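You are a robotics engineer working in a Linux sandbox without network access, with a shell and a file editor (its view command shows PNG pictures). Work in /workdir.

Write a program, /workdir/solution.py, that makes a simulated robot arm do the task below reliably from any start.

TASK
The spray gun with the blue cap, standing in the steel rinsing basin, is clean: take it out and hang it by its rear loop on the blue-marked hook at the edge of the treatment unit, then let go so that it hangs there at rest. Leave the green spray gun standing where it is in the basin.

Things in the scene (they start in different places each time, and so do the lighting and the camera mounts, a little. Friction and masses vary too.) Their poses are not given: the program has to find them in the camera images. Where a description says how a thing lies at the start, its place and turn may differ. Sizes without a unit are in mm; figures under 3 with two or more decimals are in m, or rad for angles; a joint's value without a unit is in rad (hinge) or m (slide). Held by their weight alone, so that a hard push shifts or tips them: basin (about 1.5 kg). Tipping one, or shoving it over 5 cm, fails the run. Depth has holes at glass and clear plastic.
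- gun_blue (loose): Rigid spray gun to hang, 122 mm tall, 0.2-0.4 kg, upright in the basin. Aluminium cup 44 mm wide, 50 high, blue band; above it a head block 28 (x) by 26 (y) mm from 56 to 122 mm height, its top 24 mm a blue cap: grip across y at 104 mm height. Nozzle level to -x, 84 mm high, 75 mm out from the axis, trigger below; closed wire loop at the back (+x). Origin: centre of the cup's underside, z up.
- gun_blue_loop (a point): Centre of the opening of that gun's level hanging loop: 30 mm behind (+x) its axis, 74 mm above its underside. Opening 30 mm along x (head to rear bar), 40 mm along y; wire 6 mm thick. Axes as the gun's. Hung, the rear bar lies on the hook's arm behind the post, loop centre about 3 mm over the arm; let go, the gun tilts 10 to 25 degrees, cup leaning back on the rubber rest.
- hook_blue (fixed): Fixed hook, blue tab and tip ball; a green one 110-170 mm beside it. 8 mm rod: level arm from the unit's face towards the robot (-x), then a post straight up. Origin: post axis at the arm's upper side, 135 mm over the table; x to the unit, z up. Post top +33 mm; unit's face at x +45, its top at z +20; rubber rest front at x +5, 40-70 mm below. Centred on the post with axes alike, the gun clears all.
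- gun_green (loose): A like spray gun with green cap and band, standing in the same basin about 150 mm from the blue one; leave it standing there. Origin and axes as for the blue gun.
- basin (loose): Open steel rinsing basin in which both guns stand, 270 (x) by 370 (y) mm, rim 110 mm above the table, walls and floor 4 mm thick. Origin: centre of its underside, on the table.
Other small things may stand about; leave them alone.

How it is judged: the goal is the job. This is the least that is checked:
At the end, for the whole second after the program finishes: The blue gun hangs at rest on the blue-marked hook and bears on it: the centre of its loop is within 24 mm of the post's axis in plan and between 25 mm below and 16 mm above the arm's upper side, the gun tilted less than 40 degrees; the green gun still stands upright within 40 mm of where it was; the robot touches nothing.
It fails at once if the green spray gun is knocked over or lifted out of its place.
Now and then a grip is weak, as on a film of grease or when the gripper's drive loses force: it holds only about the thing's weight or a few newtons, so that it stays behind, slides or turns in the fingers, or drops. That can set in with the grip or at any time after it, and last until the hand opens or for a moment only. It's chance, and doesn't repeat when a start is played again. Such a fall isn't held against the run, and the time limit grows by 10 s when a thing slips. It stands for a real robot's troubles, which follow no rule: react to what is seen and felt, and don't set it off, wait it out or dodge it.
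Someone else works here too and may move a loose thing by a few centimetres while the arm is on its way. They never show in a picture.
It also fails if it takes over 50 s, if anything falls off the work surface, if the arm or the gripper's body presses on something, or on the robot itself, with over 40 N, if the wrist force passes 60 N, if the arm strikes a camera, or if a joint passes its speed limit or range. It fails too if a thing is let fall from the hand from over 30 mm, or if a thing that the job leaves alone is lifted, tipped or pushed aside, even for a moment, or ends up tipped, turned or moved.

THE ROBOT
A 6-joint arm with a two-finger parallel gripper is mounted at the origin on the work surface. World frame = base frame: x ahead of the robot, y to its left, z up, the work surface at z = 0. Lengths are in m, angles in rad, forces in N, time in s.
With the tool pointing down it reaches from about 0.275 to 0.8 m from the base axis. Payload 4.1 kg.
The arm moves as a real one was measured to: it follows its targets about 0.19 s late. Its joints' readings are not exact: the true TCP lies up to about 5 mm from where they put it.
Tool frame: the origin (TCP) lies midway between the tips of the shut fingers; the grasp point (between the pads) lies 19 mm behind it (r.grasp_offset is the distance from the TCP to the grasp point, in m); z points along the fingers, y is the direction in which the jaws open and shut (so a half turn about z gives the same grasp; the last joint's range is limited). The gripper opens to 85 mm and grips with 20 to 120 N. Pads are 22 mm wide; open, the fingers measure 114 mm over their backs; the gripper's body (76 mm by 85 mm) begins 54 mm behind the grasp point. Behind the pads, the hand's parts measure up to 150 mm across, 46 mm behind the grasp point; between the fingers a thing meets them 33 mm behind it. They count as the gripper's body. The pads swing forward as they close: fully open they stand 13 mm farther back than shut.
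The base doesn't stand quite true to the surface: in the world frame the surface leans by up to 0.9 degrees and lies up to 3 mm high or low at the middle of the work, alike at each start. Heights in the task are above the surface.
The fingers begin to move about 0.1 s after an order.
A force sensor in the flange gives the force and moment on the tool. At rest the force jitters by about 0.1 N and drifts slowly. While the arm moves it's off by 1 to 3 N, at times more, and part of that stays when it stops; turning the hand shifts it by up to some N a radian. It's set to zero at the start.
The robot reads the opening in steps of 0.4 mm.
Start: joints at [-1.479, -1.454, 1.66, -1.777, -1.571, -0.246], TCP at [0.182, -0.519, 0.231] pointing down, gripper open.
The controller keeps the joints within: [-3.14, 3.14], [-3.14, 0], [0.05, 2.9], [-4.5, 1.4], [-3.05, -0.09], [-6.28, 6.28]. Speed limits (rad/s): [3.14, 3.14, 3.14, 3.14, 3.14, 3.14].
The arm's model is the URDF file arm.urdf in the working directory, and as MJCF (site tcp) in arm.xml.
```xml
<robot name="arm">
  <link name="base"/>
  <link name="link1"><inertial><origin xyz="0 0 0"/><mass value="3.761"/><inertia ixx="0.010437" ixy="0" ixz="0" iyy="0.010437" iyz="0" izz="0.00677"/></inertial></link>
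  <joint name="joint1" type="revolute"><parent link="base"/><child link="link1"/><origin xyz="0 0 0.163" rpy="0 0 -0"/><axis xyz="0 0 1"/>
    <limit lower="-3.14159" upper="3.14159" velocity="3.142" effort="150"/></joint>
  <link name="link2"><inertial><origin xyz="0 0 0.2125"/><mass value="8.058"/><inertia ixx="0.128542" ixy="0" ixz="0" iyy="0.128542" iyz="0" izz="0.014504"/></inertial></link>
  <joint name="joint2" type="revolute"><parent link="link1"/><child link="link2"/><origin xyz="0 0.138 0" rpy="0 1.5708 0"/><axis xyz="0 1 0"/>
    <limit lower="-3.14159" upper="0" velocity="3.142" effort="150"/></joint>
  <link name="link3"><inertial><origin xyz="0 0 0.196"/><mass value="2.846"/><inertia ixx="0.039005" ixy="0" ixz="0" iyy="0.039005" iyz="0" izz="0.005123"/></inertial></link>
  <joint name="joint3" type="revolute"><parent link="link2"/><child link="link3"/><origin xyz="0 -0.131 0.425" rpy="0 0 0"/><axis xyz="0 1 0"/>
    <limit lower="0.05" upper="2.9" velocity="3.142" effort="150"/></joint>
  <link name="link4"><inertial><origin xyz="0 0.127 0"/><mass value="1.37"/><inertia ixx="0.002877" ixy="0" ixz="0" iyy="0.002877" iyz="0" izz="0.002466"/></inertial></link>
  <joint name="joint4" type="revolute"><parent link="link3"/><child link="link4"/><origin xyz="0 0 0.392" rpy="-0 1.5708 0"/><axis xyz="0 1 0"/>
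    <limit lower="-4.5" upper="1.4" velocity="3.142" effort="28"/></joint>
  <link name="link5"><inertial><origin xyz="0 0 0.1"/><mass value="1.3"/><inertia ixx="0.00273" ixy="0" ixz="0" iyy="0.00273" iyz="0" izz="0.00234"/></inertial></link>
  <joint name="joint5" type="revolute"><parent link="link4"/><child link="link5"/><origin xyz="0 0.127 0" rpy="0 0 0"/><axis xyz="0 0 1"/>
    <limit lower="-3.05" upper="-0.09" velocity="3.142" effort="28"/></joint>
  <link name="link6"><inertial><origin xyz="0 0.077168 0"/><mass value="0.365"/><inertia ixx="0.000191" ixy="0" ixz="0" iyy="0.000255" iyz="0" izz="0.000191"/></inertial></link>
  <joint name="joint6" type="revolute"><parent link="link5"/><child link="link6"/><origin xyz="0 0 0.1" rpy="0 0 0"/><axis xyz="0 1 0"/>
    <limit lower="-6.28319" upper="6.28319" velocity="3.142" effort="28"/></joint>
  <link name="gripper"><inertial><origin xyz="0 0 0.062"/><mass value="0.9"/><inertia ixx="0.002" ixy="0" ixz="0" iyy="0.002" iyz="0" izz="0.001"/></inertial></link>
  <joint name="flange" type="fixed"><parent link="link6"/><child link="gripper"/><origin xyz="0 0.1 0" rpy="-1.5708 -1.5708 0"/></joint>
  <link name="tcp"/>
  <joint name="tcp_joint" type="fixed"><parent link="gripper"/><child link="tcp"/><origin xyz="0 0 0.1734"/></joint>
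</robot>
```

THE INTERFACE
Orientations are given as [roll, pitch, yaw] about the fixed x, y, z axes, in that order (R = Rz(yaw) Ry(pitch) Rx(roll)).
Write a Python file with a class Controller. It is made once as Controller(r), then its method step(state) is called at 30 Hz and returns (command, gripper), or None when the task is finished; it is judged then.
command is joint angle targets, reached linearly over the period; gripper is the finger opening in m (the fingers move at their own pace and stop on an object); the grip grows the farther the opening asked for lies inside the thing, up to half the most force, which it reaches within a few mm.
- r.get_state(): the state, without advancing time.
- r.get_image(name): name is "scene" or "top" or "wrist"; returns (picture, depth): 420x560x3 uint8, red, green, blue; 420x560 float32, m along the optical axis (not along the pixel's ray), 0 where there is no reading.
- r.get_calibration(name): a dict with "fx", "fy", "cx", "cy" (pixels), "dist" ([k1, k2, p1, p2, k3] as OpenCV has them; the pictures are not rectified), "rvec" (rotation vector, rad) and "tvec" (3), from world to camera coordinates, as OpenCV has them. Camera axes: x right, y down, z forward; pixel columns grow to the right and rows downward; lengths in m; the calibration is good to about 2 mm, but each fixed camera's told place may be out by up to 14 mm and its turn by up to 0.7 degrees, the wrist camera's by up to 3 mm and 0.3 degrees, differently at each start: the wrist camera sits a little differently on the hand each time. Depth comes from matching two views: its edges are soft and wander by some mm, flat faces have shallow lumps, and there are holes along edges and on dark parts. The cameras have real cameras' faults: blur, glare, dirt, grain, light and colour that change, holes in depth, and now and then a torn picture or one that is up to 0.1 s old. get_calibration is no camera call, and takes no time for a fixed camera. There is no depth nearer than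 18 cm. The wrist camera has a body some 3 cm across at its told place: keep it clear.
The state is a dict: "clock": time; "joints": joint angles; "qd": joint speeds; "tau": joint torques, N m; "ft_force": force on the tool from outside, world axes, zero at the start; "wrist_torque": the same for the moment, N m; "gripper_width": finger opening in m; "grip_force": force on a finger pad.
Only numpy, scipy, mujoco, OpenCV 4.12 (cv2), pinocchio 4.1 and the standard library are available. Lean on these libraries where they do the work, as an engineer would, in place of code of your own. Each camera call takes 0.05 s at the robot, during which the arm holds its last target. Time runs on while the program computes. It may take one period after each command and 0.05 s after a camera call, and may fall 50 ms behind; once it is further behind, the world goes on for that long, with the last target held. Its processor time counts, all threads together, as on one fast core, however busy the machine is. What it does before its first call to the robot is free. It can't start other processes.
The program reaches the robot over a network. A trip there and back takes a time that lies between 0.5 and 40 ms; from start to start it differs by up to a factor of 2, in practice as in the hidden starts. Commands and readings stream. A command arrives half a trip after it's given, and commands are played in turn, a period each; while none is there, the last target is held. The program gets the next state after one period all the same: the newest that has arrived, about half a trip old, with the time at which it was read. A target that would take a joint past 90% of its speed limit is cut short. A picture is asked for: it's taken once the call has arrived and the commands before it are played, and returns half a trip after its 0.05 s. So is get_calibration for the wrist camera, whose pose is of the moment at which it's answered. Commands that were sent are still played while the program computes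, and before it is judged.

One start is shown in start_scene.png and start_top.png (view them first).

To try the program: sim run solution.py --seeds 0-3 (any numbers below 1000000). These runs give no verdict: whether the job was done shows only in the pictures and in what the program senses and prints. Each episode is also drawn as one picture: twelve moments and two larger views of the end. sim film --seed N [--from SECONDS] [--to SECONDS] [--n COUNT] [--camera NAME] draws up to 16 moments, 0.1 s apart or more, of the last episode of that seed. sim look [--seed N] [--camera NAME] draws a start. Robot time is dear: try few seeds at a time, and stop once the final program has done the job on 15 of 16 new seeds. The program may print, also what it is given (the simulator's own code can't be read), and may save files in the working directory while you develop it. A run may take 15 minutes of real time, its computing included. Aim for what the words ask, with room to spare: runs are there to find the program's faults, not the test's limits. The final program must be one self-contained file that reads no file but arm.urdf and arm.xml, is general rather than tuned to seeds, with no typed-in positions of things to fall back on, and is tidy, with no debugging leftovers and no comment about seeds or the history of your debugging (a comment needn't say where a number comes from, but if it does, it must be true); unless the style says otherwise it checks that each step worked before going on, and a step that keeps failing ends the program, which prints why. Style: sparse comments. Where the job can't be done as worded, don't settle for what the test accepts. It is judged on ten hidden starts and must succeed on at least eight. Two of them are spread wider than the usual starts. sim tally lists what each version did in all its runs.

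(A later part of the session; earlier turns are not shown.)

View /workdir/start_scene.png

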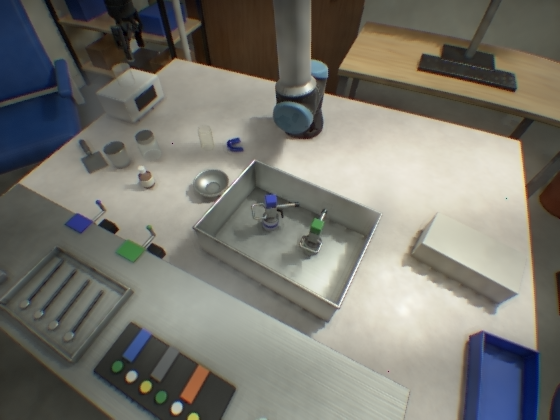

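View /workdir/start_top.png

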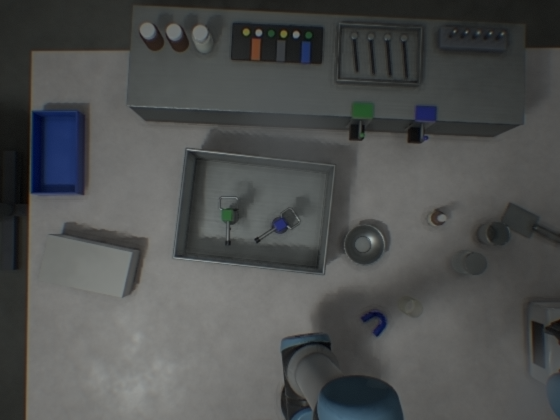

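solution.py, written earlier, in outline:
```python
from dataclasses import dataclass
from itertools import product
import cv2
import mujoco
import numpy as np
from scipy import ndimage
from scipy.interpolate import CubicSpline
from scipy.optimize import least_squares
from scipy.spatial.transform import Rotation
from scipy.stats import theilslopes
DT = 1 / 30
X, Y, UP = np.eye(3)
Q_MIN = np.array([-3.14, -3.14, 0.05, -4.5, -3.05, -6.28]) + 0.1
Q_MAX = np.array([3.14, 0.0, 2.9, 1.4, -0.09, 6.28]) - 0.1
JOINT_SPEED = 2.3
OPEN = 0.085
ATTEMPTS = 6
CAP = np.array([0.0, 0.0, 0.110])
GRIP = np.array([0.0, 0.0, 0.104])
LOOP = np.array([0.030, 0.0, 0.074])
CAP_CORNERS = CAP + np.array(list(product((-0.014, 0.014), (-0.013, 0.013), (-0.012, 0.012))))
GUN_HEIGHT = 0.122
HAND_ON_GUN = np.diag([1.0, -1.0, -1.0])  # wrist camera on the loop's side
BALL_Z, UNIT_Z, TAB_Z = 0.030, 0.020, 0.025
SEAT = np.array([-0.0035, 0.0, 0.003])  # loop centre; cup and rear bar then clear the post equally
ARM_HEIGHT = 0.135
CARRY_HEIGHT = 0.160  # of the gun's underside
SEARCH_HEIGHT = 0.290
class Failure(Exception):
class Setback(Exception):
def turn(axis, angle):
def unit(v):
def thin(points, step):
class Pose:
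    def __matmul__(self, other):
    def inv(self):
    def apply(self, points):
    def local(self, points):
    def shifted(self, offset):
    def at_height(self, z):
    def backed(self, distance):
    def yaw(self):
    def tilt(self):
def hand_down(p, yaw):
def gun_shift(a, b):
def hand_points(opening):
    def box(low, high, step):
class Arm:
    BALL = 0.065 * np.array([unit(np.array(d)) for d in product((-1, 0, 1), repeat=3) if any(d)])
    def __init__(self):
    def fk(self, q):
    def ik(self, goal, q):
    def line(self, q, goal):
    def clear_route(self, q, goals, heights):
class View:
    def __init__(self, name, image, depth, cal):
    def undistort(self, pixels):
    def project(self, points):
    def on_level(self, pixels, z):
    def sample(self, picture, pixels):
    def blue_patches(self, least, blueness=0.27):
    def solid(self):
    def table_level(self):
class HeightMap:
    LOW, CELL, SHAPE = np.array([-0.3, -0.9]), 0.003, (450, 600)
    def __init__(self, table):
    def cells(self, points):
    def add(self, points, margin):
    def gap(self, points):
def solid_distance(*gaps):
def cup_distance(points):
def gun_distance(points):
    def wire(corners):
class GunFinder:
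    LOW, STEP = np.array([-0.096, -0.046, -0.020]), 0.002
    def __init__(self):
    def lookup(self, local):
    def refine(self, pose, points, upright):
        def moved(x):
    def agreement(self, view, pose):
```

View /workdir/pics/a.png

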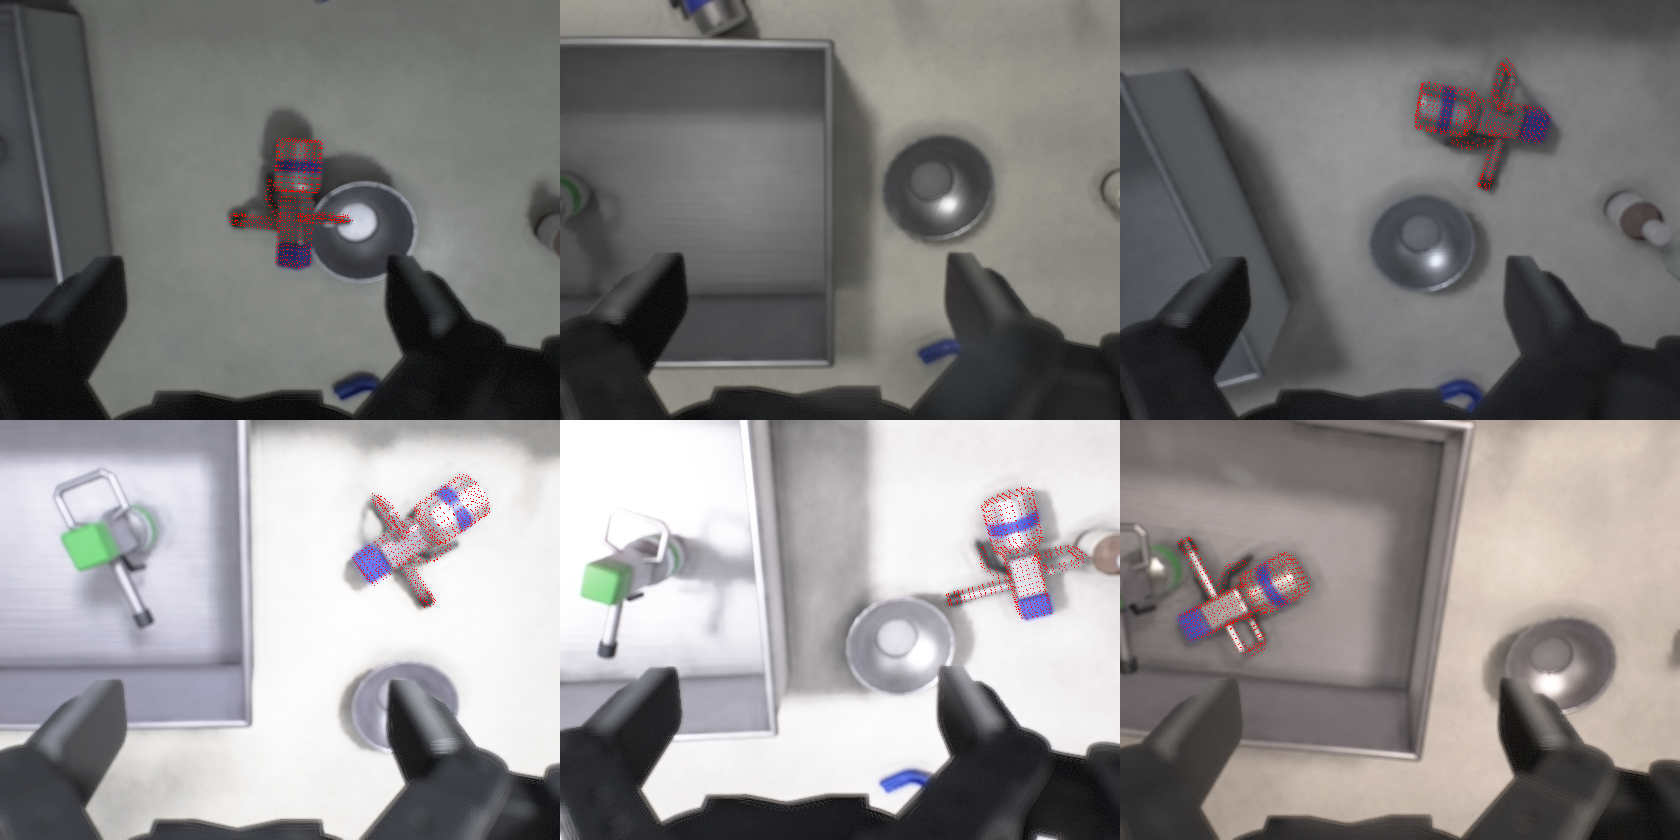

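```bash
cd /workdir; cat > dev/i.py <<'E'
import sys; sys.path.insert(0,'.')
from solution import *; import pickle,glob,time
np.set_printoptions(precision=1,suppress=True,linewidth=200)
F=GunFinder(); A=Arm()
S=7000; im=np.zeros((950,1900,3),np.uint8)
for k in range(0,140,10): cv2.line(im,(0,940-k*7),(1900,940-k*7),(50,50,50))
for k in range(0,1900,70): cv2.line(im,(k,0),(k,950),(50,50,50))
def plot(a,b,x0,c):
    for x,y in zip(a,b): cv2.circle(im,(int(x0+x*S),int(940-y*S)),0,c)
for i in '557470 860692 203602 226772 320545'.split():
    V,L=pickle.load(open('data/r_%s.pkl'%i,'rb')); v=View(*V[-3][:4]); p=F.find(v,.006,A.fk(V[-3][4]['joints']).p)
    Q=p.local(v.points[v.solid()&(v.points[...,2]>.016)]); Q=Q[F.lookup(Q)<.012]
    plot(Q[:,0],Q[:,2],560,(255,255,255)); plot(np.hypot(Q[:,0],Q[:,1]),Q[:,2],980,(255,255,255))
k=0
prof=np.zeros((600,1900,3),np.uint8)
for f in ['312282','679104','806837','215012857','191251','600682']:
    V,L=pickle.load(open('data/r_%s.pkl'%f,'rb')); v=View(*V[-10][:4]); g=F.find(v,.005,A.fk(V[-10][4]['joints']).p)
    v=View(*V[-9][:4]); Q=g.local(v.points[v.solid()]); Q=Q[(F.lookup(Q)<.012)]; plot(np.hypot(Q[:,0],Q[:,1]),Q[:,2],1540,(255,255,255))
    px=v.project(g.apply(CAP_CORNERS))[0]; 
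    prof[:420,k*310:k*310+150]=v.image[:,190:340,::-1]; b=v.blueness[:,250:275].mean(1)
    I=v.image[:,250:275].astype(float).mean(1); c=(I[:,2]-I[:,:2].mean(1))/150
    for r in range(419): cv2.circle(prof,(k*310+152+int(b[r]*200),r),0,(255,255,255)); cv2.circle(prof,(k*310+152+int(c[r]*200),r),0,(0,255,255))
    for y in (px[:,1].min(),px[:,1].max()): cv2.line(prof,(k*310+120,int(y)),(k*310+300,int(y)),(0,0,255))
    k+=1
cv2.imwrite('pics/a.png',np.vstack([im,prof]))
E
OMP_NUM_THREADS=1 python dev/i.py
```

View /workdir/pics/a.png

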